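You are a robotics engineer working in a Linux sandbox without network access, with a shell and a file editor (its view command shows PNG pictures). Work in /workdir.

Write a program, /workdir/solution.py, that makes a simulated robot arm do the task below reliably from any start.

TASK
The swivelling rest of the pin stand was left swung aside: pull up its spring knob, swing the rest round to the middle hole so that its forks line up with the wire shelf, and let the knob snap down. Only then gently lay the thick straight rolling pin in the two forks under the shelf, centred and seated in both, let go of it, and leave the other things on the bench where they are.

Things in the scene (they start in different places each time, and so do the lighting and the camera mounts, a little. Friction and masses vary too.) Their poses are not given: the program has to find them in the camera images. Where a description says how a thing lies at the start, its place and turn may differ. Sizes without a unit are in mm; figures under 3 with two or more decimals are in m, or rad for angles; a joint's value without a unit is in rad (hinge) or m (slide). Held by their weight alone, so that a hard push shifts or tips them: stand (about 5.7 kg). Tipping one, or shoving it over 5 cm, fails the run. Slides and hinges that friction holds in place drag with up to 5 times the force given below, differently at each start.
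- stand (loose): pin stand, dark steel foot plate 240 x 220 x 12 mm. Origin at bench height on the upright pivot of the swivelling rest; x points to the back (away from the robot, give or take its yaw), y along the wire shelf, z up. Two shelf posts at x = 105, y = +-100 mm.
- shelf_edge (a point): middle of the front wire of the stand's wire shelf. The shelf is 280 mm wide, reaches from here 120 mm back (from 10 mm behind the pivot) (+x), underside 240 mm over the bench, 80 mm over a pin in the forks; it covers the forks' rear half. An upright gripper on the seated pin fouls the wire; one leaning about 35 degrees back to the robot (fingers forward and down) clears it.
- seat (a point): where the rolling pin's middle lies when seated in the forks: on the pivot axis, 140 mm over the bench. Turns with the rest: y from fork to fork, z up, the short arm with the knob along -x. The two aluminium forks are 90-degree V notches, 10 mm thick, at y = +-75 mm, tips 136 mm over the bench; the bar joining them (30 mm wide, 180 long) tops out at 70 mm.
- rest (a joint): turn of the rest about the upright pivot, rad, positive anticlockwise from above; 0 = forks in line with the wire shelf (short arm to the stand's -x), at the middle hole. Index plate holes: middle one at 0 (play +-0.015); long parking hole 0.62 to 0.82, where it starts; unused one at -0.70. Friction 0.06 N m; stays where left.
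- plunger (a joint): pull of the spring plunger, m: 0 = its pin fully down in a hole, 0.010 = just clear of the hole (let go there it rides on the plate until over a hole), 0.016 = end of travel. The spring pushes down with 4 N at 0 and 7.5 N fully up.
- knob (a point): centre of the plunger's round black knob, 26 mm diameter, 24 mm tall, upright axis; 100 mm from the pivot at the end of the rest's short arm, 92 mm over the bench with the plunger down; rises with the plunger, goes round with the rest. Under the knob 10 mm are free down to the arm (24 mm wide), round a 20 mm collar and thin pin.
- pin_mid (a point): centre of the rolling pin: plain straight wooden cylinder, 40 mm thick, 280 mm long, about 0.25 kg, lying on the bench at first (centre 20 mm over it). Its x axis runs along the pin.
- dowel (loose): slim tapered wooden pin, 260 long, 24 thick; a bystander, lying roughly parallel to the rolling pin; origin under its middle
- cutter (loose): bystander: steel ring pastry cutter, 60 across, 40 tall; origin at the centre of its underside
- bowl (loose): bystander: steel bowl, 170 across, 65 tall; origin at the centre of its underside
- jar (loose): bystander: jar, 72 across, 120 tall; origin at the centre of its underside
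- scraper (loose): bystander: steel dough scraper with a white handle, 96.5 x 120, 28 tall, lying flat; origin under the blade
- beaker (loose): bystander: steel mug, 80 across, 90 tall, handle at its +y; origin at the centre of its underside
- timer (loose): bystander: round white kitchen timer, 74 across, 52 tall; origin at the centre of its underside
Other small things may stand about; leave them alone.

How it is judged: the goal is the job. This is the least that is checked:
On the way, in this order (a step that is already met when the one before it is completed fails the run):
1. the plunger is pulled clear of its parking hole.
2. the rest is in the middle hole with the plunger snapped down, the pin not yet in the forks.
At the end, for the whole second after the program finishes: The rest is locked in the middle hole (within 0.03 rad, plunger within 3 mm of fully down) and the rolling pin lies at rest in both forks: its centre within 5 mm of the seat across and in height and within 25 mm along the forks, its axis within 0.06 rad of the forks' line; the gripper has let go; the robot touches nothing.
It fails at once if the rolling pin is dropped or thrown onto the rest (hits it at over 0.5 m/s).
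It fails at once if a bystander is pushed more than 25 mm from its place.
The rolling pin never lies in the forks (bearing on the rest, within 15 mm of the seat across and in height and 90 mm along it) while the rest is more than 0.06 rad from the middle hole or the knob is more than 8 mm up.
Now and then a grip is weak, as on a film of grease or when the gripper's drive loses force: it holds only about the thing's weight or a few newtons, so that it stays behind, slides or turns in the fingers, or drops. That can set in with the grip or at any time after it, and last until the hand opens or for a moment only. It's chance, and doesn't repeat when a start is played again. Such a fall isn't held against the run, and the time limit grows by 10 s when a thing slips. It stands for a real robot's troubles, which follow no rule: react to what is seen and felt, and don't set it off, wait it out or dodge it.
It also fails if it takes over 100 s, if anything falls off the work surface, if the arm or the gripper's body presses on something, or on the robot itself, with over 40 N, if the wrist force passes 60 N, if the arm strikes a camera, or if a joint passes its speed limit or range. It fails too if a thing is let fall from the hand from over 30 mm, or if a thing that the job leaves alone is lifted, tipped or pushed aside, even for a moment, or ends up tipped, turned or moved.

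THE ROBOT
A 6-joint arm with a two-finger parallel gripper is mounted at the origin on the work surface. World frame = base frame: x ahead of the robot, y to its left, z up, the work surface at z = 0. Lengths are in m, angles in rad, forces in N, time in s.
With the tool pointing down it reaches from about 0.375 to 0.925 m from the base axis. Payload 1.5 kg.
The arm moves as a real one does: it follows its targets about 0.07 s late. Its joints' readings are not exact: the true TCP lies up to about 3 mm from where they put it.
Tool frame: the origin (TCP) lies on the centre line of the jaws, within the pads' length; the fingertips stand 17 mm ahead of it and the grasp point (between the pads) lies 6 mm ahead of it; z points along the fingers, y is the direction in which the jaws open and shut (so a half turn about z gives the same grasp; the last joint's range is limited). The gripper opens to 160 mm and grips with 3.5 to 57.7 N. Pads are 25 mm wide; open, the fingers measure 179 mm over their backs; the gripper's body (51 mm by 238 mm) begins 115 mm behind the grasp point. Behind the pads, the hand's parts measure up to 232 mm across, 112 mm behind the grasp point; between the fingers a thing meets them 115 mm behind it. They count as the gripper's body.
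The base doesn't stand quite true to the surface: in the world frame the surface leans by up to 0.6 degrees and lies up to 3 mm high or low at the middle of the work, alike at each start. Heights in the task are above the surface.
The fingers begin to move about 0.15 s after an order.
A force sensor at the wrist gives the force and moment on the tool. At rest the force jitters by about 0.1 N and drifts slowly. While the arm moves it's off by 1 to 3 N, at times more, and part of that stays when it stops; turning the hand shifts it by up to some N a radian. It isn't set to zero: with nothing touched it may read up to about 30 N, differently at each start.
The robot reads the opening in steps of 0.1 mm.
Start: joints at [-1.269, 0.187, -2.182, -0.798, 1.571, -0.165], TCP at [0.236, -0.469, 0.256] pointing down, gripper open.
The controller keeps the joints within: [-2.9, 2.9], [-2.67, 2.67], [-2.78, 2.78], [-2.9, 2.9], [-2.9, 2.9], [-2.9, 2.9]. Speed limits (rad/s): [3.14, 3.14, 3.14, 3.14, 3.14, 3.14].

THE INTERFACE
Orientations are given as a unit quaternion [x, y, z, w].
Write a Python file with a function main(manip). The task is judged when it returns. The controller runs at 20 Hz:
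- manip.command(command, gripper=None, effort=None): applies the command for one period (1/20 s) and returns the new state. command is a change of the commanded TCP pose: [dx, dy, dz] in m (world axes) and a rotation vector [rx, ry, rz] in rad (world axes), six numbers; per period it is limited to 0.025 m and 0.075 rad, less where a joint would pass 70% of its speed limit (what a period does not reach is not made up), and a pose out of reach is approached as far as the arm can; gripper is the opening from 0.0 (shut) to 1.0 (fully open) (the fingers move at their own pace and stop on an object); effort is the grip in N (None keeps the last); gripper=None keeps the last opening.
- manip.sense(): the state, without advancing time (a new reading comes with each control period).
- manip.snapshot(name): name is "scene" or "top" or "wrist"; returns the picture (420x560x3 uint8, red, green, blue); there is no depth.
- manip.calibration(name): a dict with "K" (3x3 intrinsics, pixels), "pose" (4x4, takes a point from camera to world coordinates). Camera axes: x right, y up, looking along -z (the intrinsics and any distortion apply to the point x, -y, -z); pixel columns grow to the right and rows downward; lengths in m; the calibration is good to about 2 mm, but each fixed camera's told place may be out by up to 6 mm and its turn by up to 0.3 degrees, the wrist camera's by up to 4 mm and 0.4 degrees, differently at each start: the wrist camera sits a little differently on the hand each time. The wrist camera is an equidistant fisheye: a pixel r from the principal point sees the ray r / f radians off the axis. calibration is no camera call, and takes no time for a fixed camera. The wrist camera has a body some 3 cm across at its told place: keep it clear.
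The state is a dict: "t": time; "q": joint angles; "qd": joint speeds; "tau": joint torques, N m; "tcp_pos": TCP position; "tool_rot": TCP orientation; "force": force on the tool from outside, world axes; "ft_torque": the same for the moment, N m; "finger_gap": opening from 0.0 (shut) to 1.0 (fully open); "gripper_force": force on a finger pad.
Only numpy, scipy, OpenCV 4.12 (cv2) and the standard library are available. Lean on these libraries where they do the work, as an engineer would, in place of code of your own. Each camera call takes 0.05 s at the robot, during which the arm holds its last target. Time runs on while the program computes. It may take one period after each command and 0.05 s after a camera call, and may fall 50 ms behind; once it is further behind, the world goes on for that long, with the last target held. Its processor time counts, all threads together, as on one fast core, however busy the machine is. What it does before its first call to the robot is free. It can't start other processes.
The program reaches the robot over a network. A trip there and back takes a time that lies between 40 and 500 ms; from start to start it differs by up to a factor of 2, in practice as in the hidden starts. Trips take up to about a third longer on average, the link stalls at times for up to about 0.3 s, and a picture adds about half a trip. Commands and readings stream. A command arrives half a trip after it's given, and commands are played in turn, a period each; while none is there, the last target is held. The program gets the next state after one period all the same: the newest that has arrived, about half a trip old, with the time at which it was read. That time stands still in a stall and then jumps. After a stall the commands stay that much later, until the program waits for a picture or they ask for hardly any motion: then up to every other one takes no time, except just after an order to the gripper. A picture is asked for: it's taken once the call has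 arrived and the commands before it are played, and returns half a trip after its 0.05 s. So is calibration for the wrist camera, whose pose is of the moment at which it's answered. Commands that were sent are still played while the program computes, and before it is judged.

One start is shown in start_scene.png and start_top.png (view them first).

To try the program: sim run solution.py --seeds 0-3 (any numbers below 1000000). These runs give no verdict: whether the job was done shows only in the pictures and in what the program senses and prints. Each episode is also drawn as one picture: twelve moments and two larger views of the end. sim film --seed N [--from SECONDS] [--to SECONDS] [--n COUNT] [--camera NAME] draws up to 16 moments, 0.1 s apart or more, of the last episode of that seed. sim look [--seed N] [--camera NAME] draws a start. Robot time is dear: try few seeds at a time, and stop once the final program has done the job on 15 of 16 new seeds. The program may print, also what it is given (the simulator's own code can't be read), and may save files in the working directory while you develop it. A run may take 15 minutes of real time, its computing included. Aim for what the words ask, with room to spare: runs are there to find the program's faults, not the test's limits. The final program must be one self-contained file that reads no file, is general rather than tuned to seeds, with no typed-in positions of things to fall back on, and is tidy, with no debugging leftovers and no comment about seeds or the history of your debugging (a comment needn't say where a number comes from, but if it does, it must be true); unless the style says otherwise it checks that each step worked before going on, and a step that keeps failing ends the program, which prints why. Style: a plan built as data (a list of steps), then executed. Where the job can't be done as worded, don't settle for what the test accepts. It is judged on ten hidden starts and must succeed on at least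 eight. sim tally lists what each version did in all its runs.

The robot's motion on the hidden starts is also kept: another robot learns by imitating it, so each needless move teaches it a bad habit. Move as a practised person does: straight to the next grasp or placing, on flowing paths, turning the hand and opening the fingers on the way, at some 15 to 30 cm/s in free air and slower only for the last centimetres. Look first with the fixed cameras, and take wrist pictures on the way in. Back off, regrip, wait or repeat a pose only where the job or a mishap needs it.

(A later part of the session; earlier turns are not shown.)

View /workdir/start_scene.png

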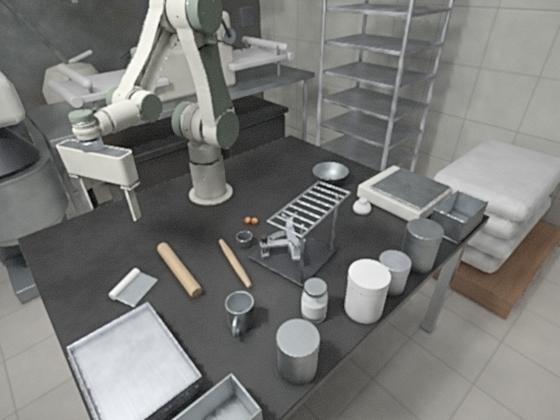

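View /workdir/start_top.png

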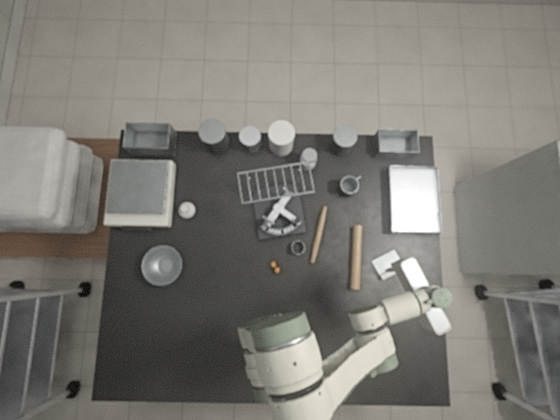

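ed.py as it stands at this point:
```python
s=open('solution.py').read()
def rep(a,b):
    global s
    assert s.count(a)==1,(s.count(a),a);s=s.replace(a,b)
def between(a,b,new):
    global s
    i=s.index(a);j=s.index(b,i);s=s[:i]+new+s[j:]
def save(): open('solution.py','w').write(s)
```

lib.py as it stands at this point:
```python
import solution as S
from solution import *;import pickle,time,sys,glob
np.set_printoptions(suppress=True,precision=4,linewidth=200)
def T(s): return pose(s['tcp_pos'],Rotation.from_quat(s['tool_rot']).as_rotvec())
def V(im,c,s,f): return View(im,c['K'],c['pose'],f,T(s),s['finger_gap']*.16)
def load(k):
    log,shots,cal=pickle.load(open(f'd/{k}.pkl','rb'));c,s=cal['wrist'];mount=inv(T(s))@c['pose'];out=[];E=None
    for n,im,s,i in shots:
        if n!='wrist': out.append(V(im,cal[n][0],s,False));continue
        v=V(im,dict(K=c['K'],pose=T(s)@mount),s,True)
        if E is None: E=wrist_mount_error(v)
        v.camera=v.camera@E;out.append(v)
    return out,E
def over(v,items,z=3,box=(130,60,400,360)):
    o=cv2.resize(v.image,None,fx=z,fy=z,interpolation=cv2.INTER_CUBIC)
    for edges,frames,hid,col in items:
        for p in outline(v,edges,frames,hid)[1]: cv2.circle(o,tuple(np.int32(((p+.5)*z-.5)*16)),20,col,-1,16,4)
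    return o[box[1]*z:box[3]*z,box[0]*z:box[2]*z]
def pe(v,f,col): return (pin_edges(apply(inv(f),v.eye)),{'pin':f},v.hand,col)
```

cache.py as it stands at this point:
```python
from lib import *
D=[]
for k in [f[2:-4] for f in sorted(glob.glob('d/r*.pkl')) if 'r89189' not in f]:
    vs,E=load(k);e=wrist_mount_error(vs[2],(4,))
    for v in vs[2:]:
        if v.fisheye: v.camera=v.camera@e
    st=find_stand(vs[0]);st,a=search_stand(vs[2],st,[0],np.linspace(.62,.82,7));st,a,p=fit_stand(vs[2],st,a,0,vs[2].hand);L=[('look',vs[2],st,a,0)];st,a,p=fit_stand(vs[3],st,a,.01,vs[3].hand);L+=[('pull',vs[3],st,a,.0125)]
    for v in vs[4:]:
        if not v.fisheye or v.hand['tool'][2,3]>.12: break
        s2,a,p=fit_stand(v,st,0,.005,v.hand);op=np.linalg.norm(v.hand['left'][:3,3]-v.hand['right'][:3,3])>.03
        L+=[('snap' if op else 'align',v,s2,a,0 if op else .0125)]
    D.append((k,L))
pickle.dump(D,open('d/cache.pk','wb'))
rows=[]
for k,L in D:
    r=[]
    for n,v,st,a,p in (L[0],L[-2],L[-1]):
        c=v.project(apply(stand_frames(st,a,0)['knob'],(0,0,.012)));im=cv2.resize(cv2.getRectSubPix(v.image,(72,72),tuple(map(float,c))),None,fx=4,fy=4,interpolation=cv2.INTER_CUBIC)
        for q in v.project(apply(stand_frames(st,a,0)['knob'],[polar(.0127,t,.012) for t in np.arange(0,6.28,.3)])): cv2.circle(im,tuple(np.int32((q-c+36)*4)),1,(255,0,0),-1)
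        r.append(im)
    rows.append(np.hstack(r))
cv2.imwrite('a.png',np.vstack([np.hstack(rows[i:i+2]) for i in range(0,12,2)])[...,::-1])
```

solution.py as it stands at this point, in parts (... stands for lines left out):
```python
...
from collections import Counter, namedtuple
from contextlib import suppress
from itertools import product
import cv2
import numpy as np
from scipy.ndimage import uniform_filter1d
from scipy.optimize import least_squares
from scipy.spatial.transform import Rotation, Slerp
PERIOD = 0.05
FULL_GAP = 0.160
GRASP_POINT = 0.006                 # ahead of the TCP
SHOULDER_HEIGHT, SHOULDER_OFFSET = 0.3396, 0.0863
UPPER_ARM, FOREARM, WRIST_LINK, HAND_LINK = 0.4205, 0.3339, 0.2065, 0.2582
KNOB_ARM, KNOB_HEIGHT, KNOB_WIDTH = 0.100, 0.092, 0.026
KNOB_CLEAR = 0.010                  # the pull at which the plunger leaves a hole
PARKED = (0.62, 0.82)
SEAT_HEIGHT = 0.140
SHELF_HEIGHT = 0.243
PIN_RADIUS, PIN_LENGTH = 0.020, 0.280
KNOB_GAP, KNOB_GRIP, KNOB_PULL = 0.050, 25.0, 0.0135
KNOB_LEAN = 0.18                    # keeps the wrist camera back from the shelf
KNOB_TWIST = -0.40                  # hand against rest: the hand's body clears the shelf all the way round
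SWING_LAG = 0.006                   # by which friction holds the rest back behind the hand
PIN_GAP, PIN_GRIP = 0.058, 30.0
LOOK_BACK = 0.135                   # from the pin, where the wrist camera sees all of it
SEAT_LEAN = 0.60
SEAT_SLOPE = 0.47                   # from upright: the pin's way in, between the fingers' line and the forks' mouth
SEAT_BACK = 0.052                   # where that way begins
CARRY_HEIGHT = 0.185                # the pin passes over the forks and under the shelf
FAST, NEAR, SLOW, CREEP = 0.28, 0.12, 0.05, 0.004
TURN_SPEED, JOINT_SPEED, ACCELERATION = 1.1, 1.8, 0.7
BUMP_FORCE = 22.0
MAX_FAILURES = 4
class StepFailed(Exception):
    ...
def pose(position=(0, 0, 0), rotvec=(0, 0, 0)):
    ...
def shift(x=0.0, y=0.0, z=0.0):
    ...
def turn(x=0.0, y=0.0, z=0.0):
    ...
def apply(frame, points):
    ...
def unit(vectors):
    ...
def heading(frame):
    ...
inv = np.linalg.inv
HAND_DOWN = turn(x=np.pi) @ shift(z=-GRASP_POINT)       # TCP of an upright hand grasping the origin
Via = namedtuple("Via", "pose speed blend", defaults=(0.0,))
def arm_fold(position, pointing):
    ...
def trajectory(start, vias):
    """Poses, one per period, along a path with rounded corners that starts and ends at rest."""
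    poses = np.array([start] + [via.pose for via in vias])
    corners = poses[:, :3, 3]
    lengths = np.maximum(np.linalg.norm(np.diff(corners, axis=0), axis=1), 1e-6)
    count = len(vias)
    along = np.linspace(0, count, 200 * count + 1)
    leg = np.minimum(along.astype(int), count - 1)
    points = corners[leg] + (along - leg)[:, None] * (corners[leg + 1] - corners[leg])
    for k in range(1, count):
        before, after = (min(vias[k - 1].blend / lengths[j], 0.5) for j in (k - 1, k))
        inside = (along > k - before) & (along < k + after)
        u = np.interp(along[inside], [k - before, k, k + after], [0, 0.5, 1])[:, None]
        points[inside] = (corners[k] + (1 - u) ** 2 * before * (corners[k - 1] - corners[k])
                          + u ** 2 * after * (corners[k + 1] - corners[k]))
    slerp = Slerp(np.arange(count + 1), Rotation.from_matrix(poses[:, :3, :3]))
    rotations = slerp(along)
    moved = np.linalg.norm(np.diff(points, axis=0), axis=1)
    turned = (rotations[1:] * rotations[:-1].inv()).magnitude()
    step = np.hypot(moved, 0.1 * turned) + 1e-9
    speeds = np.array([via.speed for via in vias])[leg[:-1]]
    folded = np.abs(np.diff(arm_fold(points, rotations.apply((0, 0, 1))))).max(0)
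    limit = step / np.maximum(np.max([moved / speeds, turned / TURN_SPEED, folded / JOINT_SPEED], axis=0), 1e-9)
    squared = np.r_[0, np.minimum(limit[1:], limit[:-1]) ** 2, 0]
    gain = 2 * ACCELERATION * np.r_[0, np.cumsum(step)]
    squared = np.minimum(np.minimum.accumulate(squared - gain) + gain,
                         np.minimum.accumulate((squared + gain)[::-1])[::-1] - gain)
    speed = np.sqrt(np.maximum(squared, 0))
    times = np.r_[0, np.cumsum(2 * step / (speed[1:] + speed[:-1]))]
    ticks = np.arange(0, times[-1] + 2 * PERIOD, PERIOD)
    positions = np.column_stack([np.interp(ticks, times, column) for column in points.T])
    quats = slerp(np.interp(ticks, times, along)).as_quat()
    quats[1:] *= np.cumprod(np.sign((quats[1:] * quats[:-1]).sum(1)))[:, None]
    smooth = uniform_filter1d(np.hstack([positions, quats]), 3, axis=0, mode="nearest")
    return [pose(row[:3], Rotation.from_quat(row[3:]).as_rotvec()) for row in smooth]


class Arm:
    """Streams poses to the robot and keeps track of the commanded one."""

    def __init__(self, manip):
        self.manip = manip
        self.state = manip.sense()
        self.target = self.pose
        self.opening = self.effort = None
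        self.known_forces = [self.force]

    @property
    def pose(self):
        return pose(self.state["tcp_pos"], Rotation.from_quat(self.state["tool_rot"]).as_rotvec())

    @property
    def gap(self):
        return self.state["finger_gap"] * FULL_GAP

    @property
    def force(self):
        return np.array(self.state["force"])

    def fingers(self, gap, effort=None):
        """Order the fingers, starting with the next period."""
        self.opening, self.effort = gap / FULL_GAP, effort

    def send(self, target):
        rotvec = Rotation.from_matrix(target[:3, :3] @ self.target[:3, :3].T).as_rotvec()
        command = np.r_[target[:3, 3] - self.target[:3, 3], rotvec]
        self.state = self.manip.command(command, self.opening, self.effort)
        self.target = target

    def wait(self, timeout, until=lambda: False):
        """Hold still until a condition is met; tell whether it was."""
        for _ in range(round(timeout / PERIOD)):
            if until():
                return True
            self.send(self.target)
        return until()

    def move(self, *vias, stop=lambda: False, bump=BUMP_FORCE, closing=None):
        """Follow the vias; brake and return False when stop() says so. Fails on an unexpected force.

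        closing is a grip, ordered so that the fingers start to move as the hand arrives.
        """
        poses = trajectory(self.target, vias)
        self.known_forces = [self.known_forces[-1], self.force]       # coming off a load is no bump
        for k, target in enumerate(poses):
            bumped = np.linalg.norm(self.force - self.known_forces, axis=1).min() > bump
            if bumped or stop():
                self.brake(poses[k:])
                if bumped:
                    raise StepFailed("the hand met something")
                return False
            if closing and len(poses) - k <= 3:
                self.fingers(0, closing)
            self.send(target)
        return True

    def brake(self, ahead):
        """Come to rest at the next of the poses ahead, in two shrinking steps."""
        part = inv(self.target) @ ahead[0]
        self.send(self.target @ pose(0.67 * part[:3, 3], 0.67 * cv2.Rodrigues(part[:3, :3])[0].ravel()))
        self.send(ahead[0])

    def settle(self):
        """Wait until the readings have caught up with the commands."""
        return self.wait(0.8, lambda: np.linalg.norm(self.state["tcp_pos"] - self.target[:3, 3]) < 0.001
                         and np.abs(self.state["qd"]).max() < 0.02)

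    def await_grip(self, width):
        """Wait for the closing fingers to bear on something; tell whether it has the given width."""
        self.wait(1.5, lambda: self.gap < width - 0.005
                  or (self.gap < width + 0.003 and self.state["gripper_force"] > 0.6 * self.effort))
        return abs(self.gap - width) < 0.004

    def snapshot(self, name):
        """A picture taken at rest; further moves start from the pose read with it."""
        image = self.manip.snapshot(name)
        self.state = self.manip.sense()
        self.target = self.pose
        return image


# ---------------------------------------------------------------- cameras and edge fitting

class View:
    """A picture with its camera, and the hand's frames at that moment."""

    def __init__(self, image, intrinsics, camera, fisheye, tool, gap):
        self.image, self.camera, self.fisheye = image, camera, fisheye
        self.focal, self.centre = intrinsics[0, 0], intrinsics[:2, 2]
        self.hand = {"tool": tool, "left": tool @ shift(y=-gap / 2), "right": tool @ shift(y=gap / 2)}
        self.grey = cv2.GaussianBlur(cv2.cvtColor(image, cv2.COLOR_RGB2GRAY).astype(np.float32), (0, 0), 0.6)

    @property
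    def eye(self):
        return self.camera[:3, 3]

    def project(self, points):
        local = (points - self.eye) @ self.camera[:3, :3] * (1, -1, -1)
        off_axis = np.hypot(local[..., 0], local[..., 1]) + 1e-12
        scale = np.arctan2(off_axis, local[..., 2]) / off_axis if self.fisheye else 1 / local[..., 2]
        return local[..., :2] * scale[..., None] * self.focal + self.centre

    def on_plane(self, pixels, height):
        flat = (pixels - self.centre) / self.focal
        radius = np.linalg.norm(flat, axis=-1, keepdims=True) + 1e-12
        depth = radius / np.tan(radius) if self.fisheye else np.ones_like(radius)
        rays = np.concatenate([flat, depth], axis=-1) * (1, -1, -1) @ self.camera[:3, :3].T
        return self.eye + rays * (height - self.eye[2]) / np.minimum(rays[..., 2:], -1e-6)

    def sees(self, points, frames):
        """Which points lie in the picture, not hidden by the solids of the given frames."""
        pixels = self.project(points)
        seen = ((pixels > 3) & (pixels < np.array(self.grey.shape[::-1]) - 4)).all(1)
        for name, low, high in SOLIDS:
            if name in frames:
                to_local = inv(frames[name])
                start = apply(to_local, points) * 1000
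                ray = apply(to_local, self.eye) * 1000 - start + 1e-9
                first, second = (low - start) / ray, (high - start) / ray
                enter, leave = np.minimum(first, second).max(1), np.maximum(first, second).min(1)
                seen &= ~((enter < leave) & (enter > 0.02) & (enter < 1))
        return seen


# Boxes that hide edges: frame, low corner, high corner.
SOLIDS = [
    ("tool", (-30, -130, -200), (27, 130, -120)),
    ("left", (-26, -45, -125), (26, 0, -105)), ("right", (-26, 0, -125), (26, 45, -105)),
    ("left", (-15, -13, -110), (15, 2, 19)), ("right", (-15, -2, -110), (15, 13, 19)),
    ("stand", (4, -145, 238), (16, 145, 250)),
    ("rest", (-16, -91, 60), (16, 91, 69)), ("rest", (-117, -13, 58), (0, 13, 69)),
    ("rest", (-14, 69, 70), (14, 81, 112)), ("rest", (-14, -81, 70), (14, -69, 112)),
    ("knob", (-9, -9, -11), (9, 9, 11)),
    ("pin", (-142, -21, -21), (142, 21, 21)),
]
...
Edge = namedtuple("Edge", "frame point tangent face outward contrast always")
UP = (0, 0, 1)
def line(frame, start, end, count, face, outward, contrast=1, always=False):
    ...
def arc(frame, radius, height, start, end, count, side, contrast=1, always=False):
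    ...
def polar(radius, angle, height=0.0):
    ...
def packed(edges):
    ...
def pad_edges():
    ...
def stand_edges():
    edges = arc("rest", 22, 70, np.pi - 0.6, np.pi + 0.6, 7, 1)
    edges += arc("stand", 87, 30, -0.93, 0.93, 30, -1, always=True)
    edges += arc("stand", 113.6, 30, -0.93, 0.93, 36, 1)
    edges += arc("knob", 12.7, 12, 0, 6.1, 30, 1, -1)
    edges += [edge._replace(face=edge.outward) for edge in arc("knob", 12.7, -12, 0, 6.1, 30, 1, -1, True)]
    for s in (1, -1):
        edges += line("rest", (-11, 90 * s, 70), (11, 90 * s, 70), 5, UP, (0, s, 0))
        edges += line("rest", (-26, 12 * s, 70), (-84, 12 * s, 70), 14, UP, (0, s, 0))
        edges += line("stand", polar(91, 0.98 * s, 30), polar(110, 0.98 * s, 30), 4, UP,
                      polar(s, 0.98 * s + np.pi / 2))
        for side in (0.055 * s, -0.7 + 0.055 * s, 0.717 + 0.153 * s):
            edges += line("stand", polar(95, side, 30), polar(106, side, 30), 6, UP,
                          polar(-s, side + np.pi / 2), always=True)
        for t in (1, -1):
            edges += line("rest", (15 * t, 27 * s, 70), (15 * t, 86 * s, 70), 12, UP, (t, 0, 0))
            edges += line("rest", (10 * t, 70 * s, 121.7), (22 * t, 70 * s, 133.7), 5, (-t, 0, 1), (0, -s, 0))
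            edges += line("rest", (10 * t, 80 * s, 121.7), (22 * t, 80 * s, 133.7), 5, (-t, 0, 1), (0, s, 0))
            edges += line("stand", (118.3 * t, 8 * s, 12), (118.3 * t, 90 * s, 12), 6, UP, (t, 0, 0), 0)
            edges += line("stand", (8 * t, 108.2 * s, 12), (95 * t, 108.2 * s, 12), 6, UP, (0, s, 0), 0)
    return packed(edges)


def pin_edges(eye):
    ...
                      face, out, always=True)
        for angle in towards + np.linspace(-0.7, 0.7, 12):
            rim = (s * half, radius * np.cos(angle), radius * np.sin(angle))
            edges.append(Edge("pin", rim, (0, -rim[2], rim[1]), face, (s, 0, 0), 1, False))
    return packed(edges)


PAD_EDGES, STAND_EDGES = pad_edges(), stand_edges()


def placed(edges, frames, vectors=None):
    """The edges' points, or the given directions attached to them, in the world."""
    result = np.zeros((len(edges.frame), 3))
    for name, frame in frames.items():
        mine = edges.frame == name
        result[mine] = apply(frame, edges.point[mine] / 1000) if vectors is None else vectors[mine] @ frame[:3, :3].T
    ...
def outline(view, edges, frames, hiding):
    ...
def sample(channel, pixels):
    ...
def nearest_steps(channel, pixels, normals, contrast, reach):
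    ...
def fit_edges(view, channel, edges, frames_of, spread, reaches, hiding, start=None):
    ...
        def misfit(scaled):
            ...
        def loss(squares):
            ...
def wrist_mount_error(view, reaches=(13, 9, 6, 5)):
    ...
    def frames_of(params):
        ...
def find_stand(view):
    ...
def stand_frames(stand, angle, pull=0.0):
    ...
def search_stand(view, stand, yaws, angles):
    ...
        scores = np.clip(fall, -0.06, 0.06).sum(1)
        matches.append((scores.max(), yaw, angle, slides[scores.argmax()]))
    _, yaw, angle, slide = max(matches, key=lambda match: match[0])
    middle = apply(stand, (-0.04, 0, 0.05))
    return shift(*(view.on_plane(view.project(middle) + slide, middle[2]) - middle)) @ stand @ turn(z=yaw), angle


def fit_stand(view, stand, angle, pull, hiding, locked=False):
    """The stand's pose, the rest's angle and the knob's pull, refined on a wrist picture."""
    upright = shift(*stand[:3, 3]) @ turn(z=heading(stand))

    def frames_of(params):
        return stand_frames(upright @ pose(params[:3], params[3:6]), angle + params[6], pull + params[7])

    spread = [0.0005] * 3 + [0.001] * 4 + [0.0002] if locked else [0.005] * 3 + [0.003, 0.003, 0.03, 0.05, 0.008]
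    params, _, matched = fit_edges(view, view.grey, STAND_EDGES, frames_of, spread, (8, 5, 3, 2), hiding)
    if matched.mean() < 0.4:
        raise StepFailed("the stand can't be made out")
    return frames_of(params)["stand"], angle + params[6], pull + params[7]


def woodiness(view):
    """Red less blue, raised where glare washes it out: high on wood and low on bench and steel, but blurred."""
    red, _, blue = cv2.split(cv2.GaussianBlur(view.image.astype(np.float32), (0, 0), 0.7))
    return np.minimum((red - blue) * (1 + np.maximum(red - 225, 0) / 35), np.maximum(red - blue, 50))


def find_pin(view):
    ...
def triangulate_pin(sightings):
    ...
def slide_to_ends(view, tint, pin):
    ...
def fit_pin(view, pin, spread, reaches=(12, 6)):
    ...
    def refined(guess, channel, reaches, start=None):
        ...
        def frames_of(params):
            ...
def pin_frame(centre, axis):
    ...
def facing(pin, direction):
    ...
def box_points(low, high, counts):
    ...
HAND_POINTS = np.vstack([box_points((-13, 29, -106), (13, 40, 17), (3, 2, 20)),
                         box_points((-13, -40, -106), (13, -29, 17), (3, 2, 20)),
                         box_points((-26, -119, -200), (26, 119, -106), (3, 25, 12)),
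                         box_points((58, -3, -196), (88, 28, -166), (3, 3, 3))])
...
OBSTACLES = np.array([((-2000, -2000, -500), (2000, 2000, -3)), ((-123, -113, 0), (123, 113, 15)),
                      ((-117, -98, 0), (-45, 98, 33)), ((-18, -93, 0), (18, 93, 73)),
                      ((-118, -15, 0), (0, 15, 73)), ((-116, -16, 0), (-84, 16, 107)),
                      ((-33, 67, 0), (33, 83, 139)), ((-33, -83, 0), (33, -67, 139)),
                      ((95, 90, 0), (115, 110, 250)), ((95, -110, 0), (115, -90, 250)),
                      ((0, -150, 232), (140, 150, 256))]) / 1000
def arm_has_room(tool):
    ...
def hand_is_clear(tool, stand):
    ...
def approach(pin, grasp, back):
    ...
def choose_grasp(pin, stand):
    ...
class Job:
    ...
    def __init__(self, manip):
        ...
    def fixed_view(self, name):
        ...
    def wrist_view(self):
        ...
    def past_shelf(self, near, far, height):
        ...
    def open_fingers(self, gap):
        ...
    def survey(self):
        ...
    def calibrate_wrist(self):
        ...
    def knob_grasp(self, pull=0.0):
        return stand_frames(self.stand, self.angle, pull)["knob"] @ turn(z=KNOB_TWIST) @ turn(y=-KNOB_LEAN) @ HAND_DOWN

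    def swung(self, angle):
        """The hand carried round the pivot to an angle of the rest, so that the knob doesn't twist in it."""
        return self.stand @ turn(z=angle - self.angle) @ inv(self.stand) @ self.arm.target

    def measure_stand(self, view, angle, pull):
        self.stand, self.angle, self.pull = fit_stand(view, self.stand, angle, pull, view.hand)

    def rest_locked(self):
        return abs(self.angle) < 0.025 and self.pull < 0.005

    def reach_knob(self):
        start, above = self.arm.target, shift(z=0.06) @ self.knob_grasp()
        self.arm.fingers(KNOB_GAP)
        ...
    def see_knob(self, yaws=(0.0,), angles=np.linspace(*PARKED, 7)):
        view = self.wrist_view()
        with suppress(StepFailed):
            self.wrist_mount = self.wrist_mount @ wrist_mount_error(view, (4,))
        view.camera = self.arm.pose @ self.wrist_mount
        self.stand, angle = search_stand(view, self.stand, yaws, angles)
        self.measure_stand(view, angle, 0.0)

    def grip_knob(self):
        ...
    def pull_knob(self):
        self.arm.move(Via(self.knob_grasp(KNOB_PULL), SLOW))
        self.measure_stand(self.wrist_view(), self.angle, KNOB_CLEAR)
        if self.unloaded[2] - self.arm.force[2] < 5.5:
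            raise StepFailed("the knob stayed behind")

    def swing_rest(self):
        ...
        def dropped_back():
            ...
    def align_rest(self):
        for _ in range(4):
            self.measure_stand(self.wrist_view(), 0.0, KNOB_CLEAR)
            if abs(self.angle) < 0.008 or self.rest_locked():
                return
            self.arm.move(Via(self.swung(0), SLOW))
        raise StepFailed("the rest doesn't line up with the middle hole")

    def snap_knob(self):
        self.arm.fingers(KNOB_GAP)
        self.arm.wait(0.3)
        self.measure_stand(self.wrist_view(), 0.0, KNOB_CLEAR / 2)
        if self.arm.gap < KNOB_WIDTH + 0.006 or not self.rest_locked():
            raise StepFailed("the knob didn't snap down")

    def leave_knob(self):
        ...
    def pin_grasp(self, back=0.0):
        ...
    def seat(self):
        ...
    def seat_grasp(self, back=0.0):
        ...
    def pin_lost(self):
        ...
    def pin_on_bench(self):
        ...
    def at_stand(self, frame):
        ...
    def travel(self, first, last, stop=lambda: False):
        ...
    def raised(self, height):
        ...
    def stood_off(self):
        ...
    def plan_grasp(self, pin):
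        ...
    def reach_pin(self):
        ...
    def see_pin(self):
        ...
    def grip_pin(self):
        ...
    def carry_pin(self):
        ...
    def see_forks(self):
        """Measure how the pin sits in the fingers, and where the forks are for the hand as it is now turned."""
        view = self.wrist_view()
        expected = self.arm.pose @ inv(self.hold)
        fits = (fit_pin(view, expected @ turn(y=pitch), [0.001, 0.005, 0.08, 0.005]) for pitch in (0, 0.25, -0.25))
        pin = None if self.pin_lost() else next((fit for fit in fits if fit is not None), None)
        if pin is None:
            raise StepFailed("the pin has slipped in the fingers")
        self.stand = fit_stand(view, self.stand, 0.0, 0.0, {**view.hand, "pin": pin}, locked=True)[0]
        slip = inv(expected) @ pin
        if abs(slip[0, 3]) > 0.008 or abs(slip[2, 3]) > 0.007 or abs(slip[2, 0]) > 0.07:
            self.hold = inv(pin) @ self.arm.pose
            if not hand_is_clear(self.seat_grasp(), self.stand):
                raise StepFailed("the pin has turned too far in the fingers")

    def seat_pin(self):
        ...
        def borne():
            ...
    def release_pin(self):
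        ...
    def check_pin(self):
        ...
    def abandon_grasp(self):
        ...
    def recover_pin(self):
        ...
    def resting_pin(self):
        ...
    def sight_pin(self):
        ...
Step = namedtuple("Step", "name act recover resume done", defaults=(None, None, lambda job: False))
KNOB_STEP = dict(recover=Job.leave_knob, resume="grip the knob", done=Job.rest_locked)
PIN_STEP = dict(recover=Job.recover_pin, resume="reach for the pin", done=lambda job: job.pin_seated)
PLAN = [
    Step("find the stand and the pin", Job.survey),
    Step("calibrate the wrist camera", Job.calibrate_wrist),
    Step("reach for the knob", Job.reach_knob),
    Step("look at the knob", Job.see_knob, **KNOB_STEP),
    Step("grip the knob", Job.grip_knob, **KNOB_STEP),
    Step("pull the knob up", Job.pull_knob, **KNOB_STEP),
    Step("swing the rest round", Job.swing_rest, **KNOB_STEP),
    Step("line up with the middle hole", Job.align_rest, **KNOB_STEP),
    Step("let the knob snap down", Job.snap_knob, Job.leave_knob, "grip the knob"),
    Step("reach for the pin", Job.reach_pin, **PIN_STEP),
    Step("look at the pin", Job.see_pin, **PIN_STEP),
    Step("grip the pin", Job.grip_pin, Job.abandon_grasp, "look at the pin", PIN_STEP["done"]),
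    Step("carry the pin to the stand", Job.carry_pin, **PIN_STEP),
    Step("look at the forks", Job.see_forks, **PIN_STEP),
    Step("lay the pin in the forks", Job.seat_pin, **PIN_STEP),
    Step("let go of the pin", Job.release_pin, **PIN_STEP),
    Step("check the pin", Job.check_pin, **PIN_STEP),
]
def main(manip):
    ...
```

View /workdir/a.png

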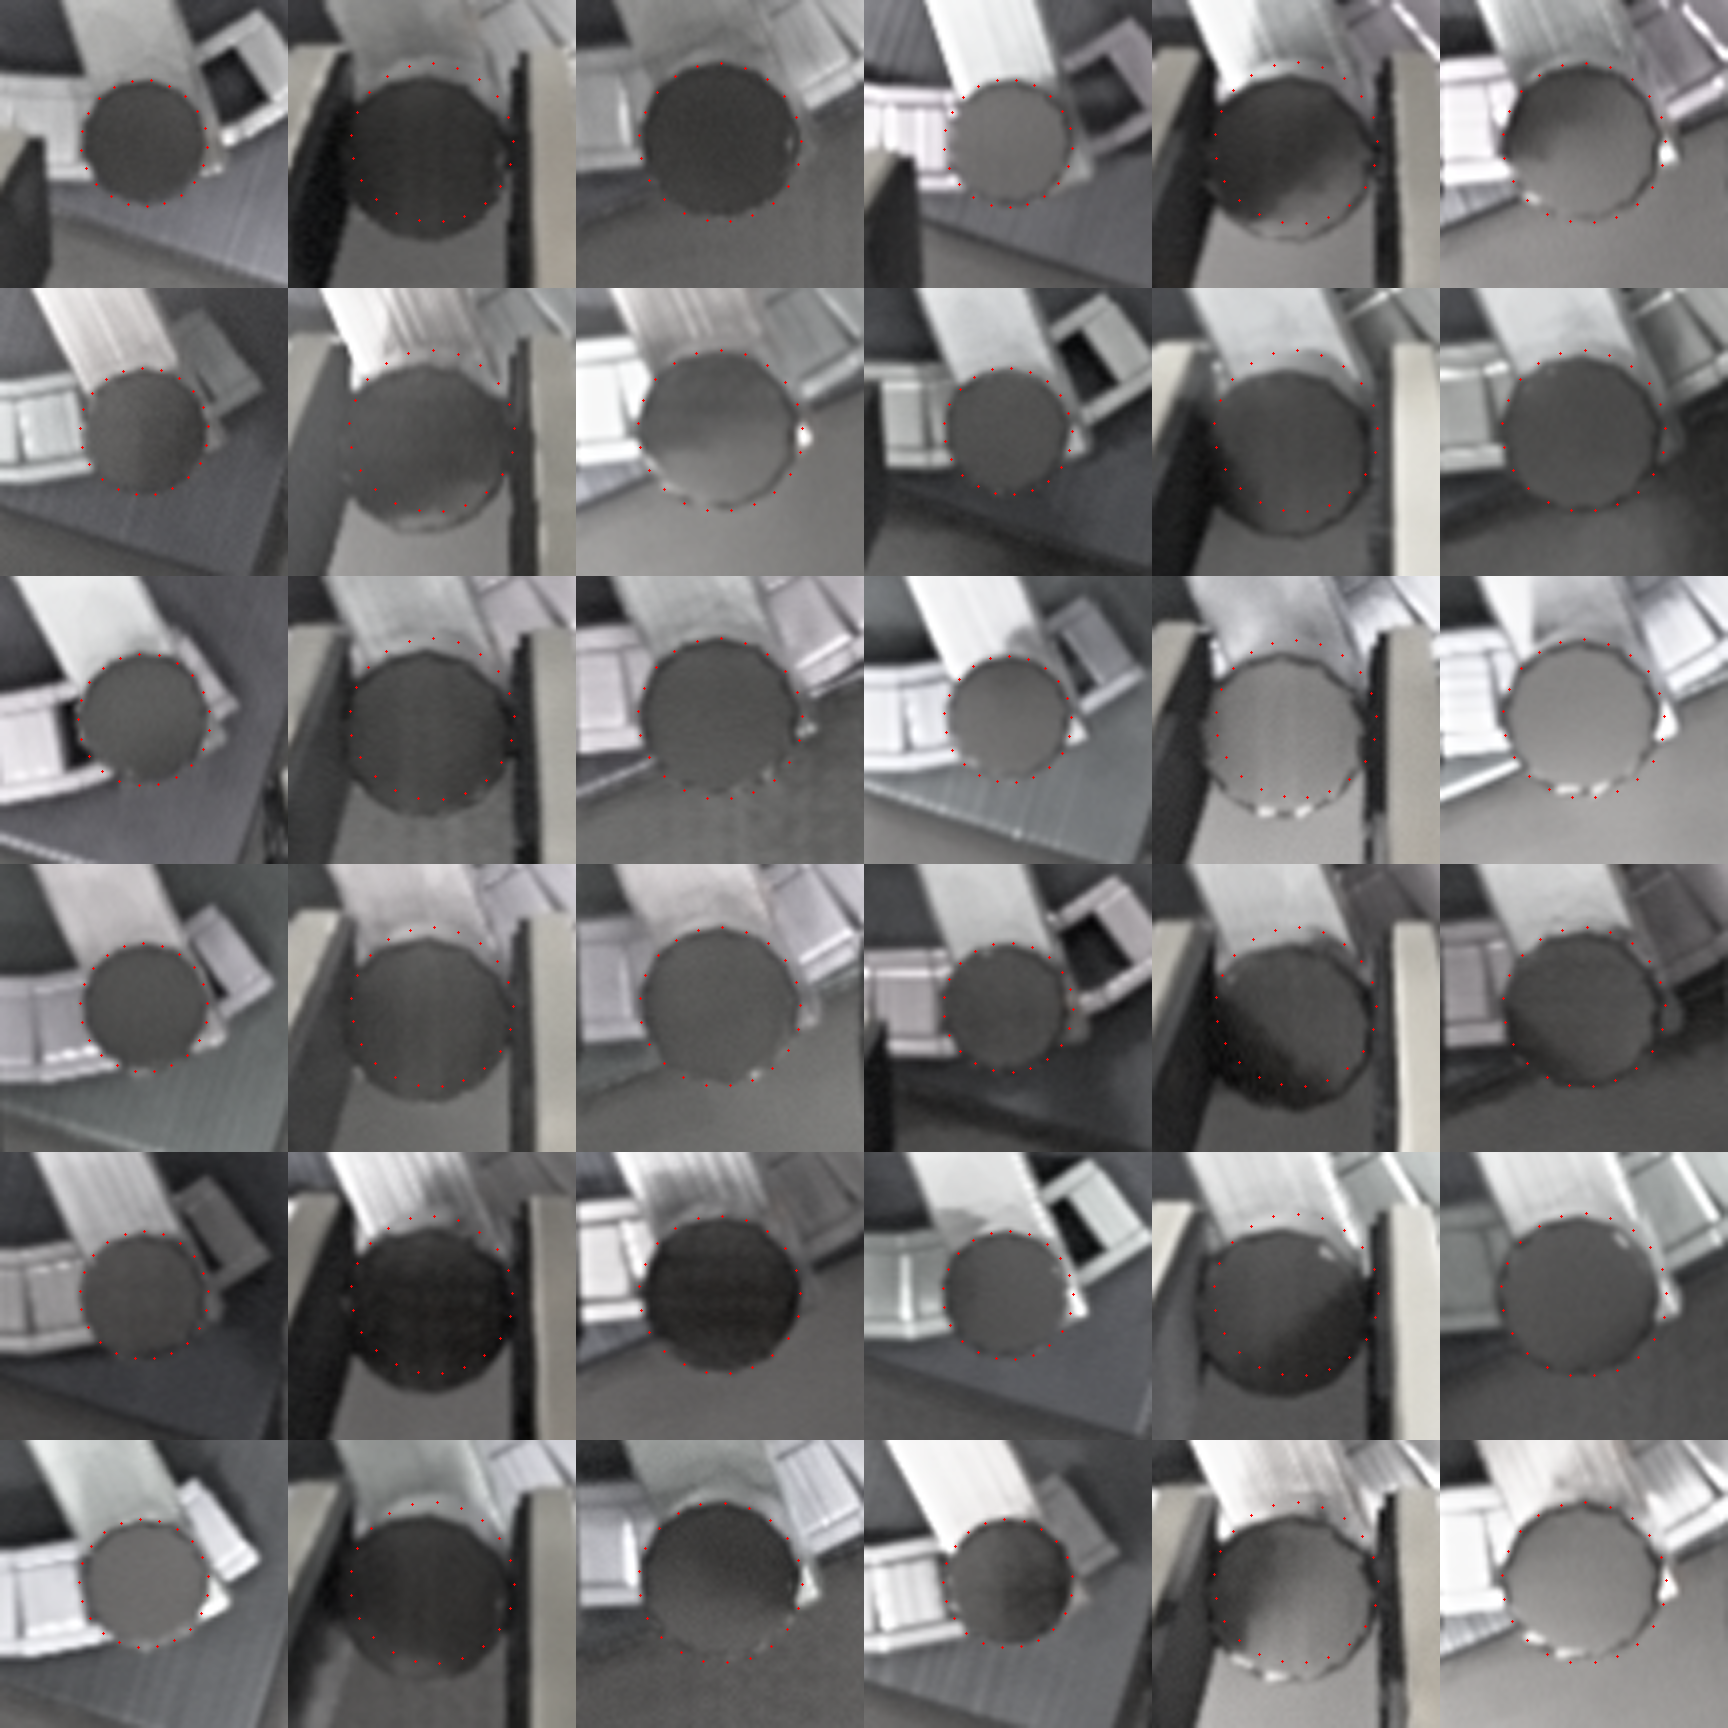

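```bash
cd /workdir; python3 - <<'E'
from ed import *
rep('''    edges += arc("knob", 12.7, 12, 0, 6.1, 30, 1, -1)
    edges += [edge._replace(face=edge.outward) for edge in arc("knob", 12.7, -12, 0, 6.1, 30, 1, -1, True)]
''','')
rep("polar(-s, side + np.pi / 2), always=True)","polar(-s, side + np.pi / 2))")
rep('("knob", (-9, -9, -11), (9, 9, 11))','("knob", (-13, -13, -12), (13, 13, 22))')
rep("PAD_EDGES, STAND_EDGES = pad_edges(), stand_edges()\n",'PAD_EDGES, STAND_EDGES = pad_edges(), stand_edges()\nKNOB_EDGES = packed(arc("knob", 12.6, 12, 0, 6.2, 60, 1, -1, True))\n')
between("def fit_stand(","def woodiness",'''def fit_stand(view, stand, angle, hiding, settled=False):
    """The stand's pose and the rest's angle, refined on a wrist picture; only slightly if they are settled."""
    upright = shift(*stand[:3, 3]) @ turn(z=heading(stand))

    def frames_of(params):
        return stand_frames(upright @ pose(params[:3], params[3:6]), angle + params[6])

    spread = [0.0005] * 3 + [0.001] * 4 if settled else [0.005] * 3 + [0.002, 0.002, 0.03, 0.05]
    params, _, matched = fit_edges(view, view.grey, STAND_EDGES, frames_of, spread, (8, 5, 3, 2), hiding)
    if matched.mean() < 0.4:
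        raise StepFailed("the stand can't be made out")
    return frames_of(params)["stand"], angle + params[6]


def measure_pull(view, stand, angle):
    """How far the knob is up: where the rim of its dark top stands out most."""
    def rim_contrast(pull):
        _, pixels, normals = outline(view, KNOB_EDGES, stand_frames(stand, angle, pull), {})
        inside, outside = sample(view.grey, np.array([pixels - normals, pixels + normals]))
        return np.clip(outside - inside, 0, 60).sum()

    return max(np.arange(-0.004, 0.018, 0.001), key=rim_contrast)


''')
between("    def measure_stand","    def rest_locked",'''    def measure_stand(self, view, angle):
        self.stand, self.angle = fit_stand(view, self.stand, angle, view.hand)
        self.pull = measure_pull(view, self.stand, self.angle)

''')
rep("(view, angle, 0.0)","(view, angle)");rep("self.angle, KNOB_CLEAR)","self.angle)");rep("0.0, KNOB_CLEAR)","0.0)");rep("0.0, KNOB_CLEAR / 2)","0.0)")
rep('fit_stand(view, self.stand, 0.0, 0.0, {**view.hand, "pin": pin}, locked=True)','fit_stand(view, self.stand, self.angle, {**view.hand, "pin": pin}, settled=True)')
save()
E
cat > off5.py <<'E'
from lib import *
D=pickle.load(open('d/cache.pk','rb'));rng=np.random.default_rng(0);R={};E=STAND_EDGES
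def tag(e):
    p=e.point;r=np.hypot(*p[:2]);a=np.arctan2(-p[1],-p[0])
    if e.frame=='stand' and p[2]==30: return f'arc{r:.0f}' if abs(e.outward@unit(p*[1,1,0]))>.9 else f'rad{a:.2f}'
    return f'{e.frame}{p[2]:.0f}' [:-1]+str(np.round(e.outward).astype(int))+('hub' if abs(r-22)<1 else '')+('+' if p[1]>0 else '-')
for k,L in D:
    o=k;ys=[]
    for n,v,st,a,p in L:
        r=[fit_stand(v,st@pose(rng.normal(0,.001,3),(0,0,rng.normal(0,.005))),a+rng.normal(0,.01),v.hand) for _ in range(3)];A=np.array([x[1] for x in r]);s2,a2=r[0]
        o+=f' |{n[0]} {A.mean()*1e3:5.1f}±{A.std()*1e3:3.1f} y{(heading(s2)-heading(L[0][2]))*1e3:4.1f} p{measure_pull(v,s2,a2)*1e3:3.0f}'
        fr=stand_frames(s2,a2);sh,px,nn=outline(v,E,fr,{**fr,**v.hand});m,f=nearest_steps(v.grey,px,nn,sh.contrast,2);d=((m-px)*nn).sum(1)
        G={}
        for e,x,ok in zip(zip(*sh),d,f):
            if ok: G.setdefault(tag(Edge(*e)),[]).append(x)
        for t,x in G.items(): R.setdefault((t,n in('look','pull')),[]).append(np.median(x))
    print(o)
for t in sorted(R): print(t,len(R[t]),np.round([np.median(R[t]),np.std(R[t])],2))
E
python3 off5.py
```

```text
r05199 |l 650.8±0.2 y-2.2 p -2 |p 652.6±1.1 y-2.3 p 13 |a  11.6±0.5 y-5.8 p 12 |a   6.7±0.4 y-5.0 p 11 |s   4.7±0.1 y-3.1 p -2
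r29875 |l 627.4±0.8 y-1.6 p -2 |p 629.1±0.3 y 0.2 p 13 |a   1.2±0.3 y-0.1 p 14 |s  -0.4±0.4 y 1.4 p  1
r37806 |l 771.6±1.2 y 1.8 p  0 |p 775.0±0.9 y 1.5 p 12 |a   4.5±0.4 y 8.1 p 14 |s   0.1±0.1 y14.0 p -1
r38436 |l 686.2±0.3 y-1.3 p  2 |p 681.7±3.1 y 5.8 p 12 |a  13.5±1.6 y-1.0 p 16 |s  13.8±0.3 y-1.2 p  4
r45557 |l 817.0±1.0 y-1.5 p -4 |p 816.0±0.6 y-1.9 p  6 |a   6.8±0.5 y-1.0 p 13 |s   5.2±0.4 y 2.4 p -1
r54189 |l 721.6±0.4 y 0.8 p -2 |p 725.2±0.3 y 0.1 p 13 |a   8.3±0.2 y 0.4 p 14 |s   8.6±0.2 y 0.9 p  2
r57814 |l 743.0±0.6 y-2.3 p -3 |p 738.3±0.4 y-1.7 p 11 |a   3.7±0.2 y-4.2 p 11 |s   4.3±0.4 y-1.7 p  0
r58912 |l 647.5±0.3 y-1.5 p  5 |p 648.1±0.7 y 3.7 p 17 |a   2.8±1.0 y-1.7 p 16 |s   0.3±1.3 y 0.4 p  2
r67472 |l 744.3±0.2 y-1.5 p  2 |p 757.0±0.4 y-12.1 p  8 |a   4.1±0.8 y-2.7 p 11 |s  -1.9±0.9 y 4.1 p -2
r72723 |l 693.7±0.1 y 0.3 p  3 |p 697.7±0.2 y 0.9 p 14 |a  10.4±0.6 y 0.8 p 13 |a   3.7±0.0 y 3.1 p 13 |s   1.6±0.2 y 3.9 p  4
r91404 |l 799.8±0.7 y-5.3 p  3 |p 787.2±0.4 y-2.3 p  9 |a  -4.9±0.3 y-2.9 p 13 |a  -3.1±0.3 y-1.5 p 14 |a   0.8±0.2 y-1.5 p 14 |s   1.5±0.2 y-2.8 p  1
r96913 |l 781.6±0.3 y 2.5 p -3 |p 784.5±1.3 y-1.1 p 11 |a   2.0±0.3 y 1.4 p  9 |s   3.9±0.4 y 2.7 p -1
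('arc114', False) 28 [0.05 0.09]
('arc114', True) 24 [0.1 0.2]
('arc87', False) 28 [0.09 0.1 ]
('arc87', True) 24 [0.03 0.15]
('rad-0.64', False) 16 [-0.11  0.33]
('rad-0.64', True) 24 [-0.08  0.26]
('rad-0.65', False) 16 [0.37 0.21]
('rad-0.65', True) 24 [0.18 0.3 ]
('rad-0.98', False) 28 [0.18 0.29]
('rad-0.98', True) 1 [0.39 0.  ]
('rad0.05', True) 17 [0.08 0.23]
('rad0.06', True) 18 [0.54 0.3 ]
('rad0.56', False) 28 [-0.02  0.2 ]
('rad0.87', True) 14 [-0.23  0.23]
('rad0.98', False) 28 [0.17 0.29]
('rad0.98', True) 11 [0.11 0.14]
('rest12[ 0 -1  0]-', False) 28 [0.1  0.32]
('rest12[ 0 -1  0]-', True) 22 [0.23 0.46]
('rest12[0 1 0]+', False) 28 [0.14 0.53]
('rest12[0 1 0]+', True) 22 [0.03 0.52]
('rest13[ 0 -1  0]-', False) 28 [0.1  0.14]
('rest13[ 0 -1  0]-', True) 22 [0.3  0.43]
('rest13[0 1 0]+', False) 26 [0.07 0.5 ]
('rest13[0 1 0]+', True) 21 [-0.    0.73]
('rest7[ 0 -1  0]-', False) 9 [0.12 1.03]
('rest7[ 0 -1  0]-', True) 14 [-0.24  0.44]
('rest7[ 1 -1  0]hub-', False) 25 [0.02 0.16]
('rest7[ 1 -1  0]hub-', True) 21 [0.12 0.38]
('rest7[0 1 0]+', False) 28 [-0.    0.09]
('rest7[0 1 0]+', True) 23 [-0.09  0.14]
('rest7[1 0 0]+', False) 28 [-0.2   0.18]
('rest7[1 0 0]+', True) 24 [-0.13  0.2 ]
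('rest7[1 0 0]-', False) 28 [-0.6   0.27]
('rest7[1 0 0]-', True) 24 [-0.43  0.24]
('rest7[1 0 0]hub+', False) 27 [0.08 0.34]
('rest7[1 0 0]hub+', True) 24 [0.25 0.23]
('rest7[1 0 0]hub-', False) 28 [0.1  0.24]
('rest7[1 0 0]hub-', True) 24 [0.19 0.24]
('rest7[1 1 0]hub+', False) 25 [0.13 0.31]
('rest7[1 1 0]hub+', True) 19 [0.25 0.23]
('stand1[ 0 -1  0]-', False) 28 [-0.44  0.86]
('stand1[ 0 -1  0]-', True) 24 [-0.43  0.43]
('stand1[-1  0  0]+', False) 8 [-0.33  1.2 ]
('stand1[-1  0  0]+', True) 24 [-0.55  0.69]
('stand1[-1  0  0]-', False) 26 [-0.48  0.41]
('stand1[-1  0  0]-', True) 24 [-0.7   0.47]
('stand1[0 1 0]+', False) 28 [-0.04  0.54]
('stand1[0 1 0]+', True) 24 [0.01 0.46]
('stand1[1 0 0]+', False) 28 [-0.    0.56]
('stand1[1 0 0]+', True) 10 [-0.01  0.62]
('stand1[1 0 0]-', False) 28 [-0.03  0.5 ]
('stand1[1 0 0]-', True) 10 [0.01 0.65]
```

```bash
cd /workdir; cat > off6.py <<'E'
from lib import *
D=pickle.load(open('d/cache.pk','rb'))
base=list(map(lambda e:Edge(*e),zip(*STAND_EDGES)));knob=list(map(lambda e:Edge(*e),zip(*KNOB_EDGES)))
foot=lambda e:e.frame=='stand' and e.point[2]==12
def fit(v,st,a,p,E,ys,ts):
    up=shift(*st[:3,3])@turn(z=heading(st));f=lambda x:stand_frames(up@pose(x[:3],x[3:6]),a+x[6],p+x[7])
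    x=fit_edges(v,v.grey,E,f,[.005]*3+[ts,ts,ys,.05,.002],(5,3,2),{k:v.hand[k] for k in v.hand})[0];return f(x)['stand'],a+x[6]
S.SOLIDS[:]=[s if s[0]!='knob' else ('knob',(-12,-12,-12),(12,12,11)) for s in S.SOLIDS]
for name,E,ys,ts in(('base',base,.03,.002),('knob',base+knob,.03,.002),('knob nofoot',[e for e in base if not foot(e)]+knob,.03,.002),('knob yawprior',base+knob,.001,.002),('yawprior',base,.001,.002),('knob yp tilt',base+knob,.001,.0005),('knob yp loose',base+knob,.001,.01)):
    E=packed(E);lag=[];ds=[];dl=[];T=[];A=[]
    for k,L in D:
        r=[];prev=None
        for n,v,st,a,p in L:
            if prev is not None: st=st@turn(z=heading(prev)-heading(st))
            prev,a=fit(v,st,a,p,E,ys if r else .03,ts);r.append((prev,a));T.append(prev[:2,2])
        kin=r[1][1]+heading(L[2][1].hand['tool'])-heading(L[1][1].hand['tool']);lag.append(r[2][1]-kin);ds.append(r[-1][1]-r[-2][1]);dl.append(r[1][1]-r[0][1]);A.append(r[-1][1])
    f=lambda x:f'{np.mean(x)*1e3:5.1f}±{np.std(x)*1e3:3.1f}'
    print(f'{name:15s} lag',f(lag),'snap-align',f(ds),'pull-look',f(dl),'tilt',np.mean(T,0),np.std(T,0),(np.array(A)*1e3).round(0))
E
python3 off6.py
```

```text
base            lag   7.2±7.1 snap-align  -1.5±2.5 pull-look  -0.2±7.3 tilt [ 0.0004 -0.0013] [0.0015 0.0011] [ 5. -1.  2. 13.  5.  8.  4. -0.  1.  1.  2.  4.]
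knob            lag   5.7±4.6 snap-align  -1.7±3.5 pull-look  -1.4±5.0 tilt [ 0.0009 -0.    ] [0.0016 0.0016] [  1.  -6.  -5.   3.   2.   3.  -0.   0.  -3. -11.  -4.  -1.]
knob nofoot     lag   4.4±6.1 snap-align  -1.6±2.9 pull-look  -0.3±3.8 tilt [0.0013 0.0008] [0.0011 0.0009] [  0.  -4.  -4.   3.   2.   4.   1.   0.  -5. -13.  -4.   0.]
knob yawprior   lag   4.2±4.5 snap-align   0.7±1.8 pull-look  -1.7±4.5 tilt [ 0.001  -0.0001] [0.0016 0.0018] [ 0. -5.  4.  4.  3.  3. -0. -2. -2. -8. -4. -1.]
yawprior        lag   6.0±5.1 snap-align   0.7±1.7 pull-look   0.6±5.3 tilt [ 0.0004 -0.0012] [0.0016 0.0015] [ 6. -1.  9. 15.  9.  9.  4.  1.  4.  4.  1.  4.]
knob yp tilt    lag   3.0±5.6 snap-align   0.1±3.4 pull-look  -1.1±4.7 tilt [0.0001 0.    ] [0.0002 0.0002] [  1.  -4.   3.   4.   3.   3.   0.  -2.  -4. -11.  -4.  -0.]
knob yp loose   lag   4.8±4.8 snap-align   0.6±2.2 pull-look  -1.9±4.2 tilt [ 0.0025 -0.0001] [0.004  0.0033] [ 0. -5.  3.  3.  3.  3. -1.  1. -0. -8. -5. -0.]
```

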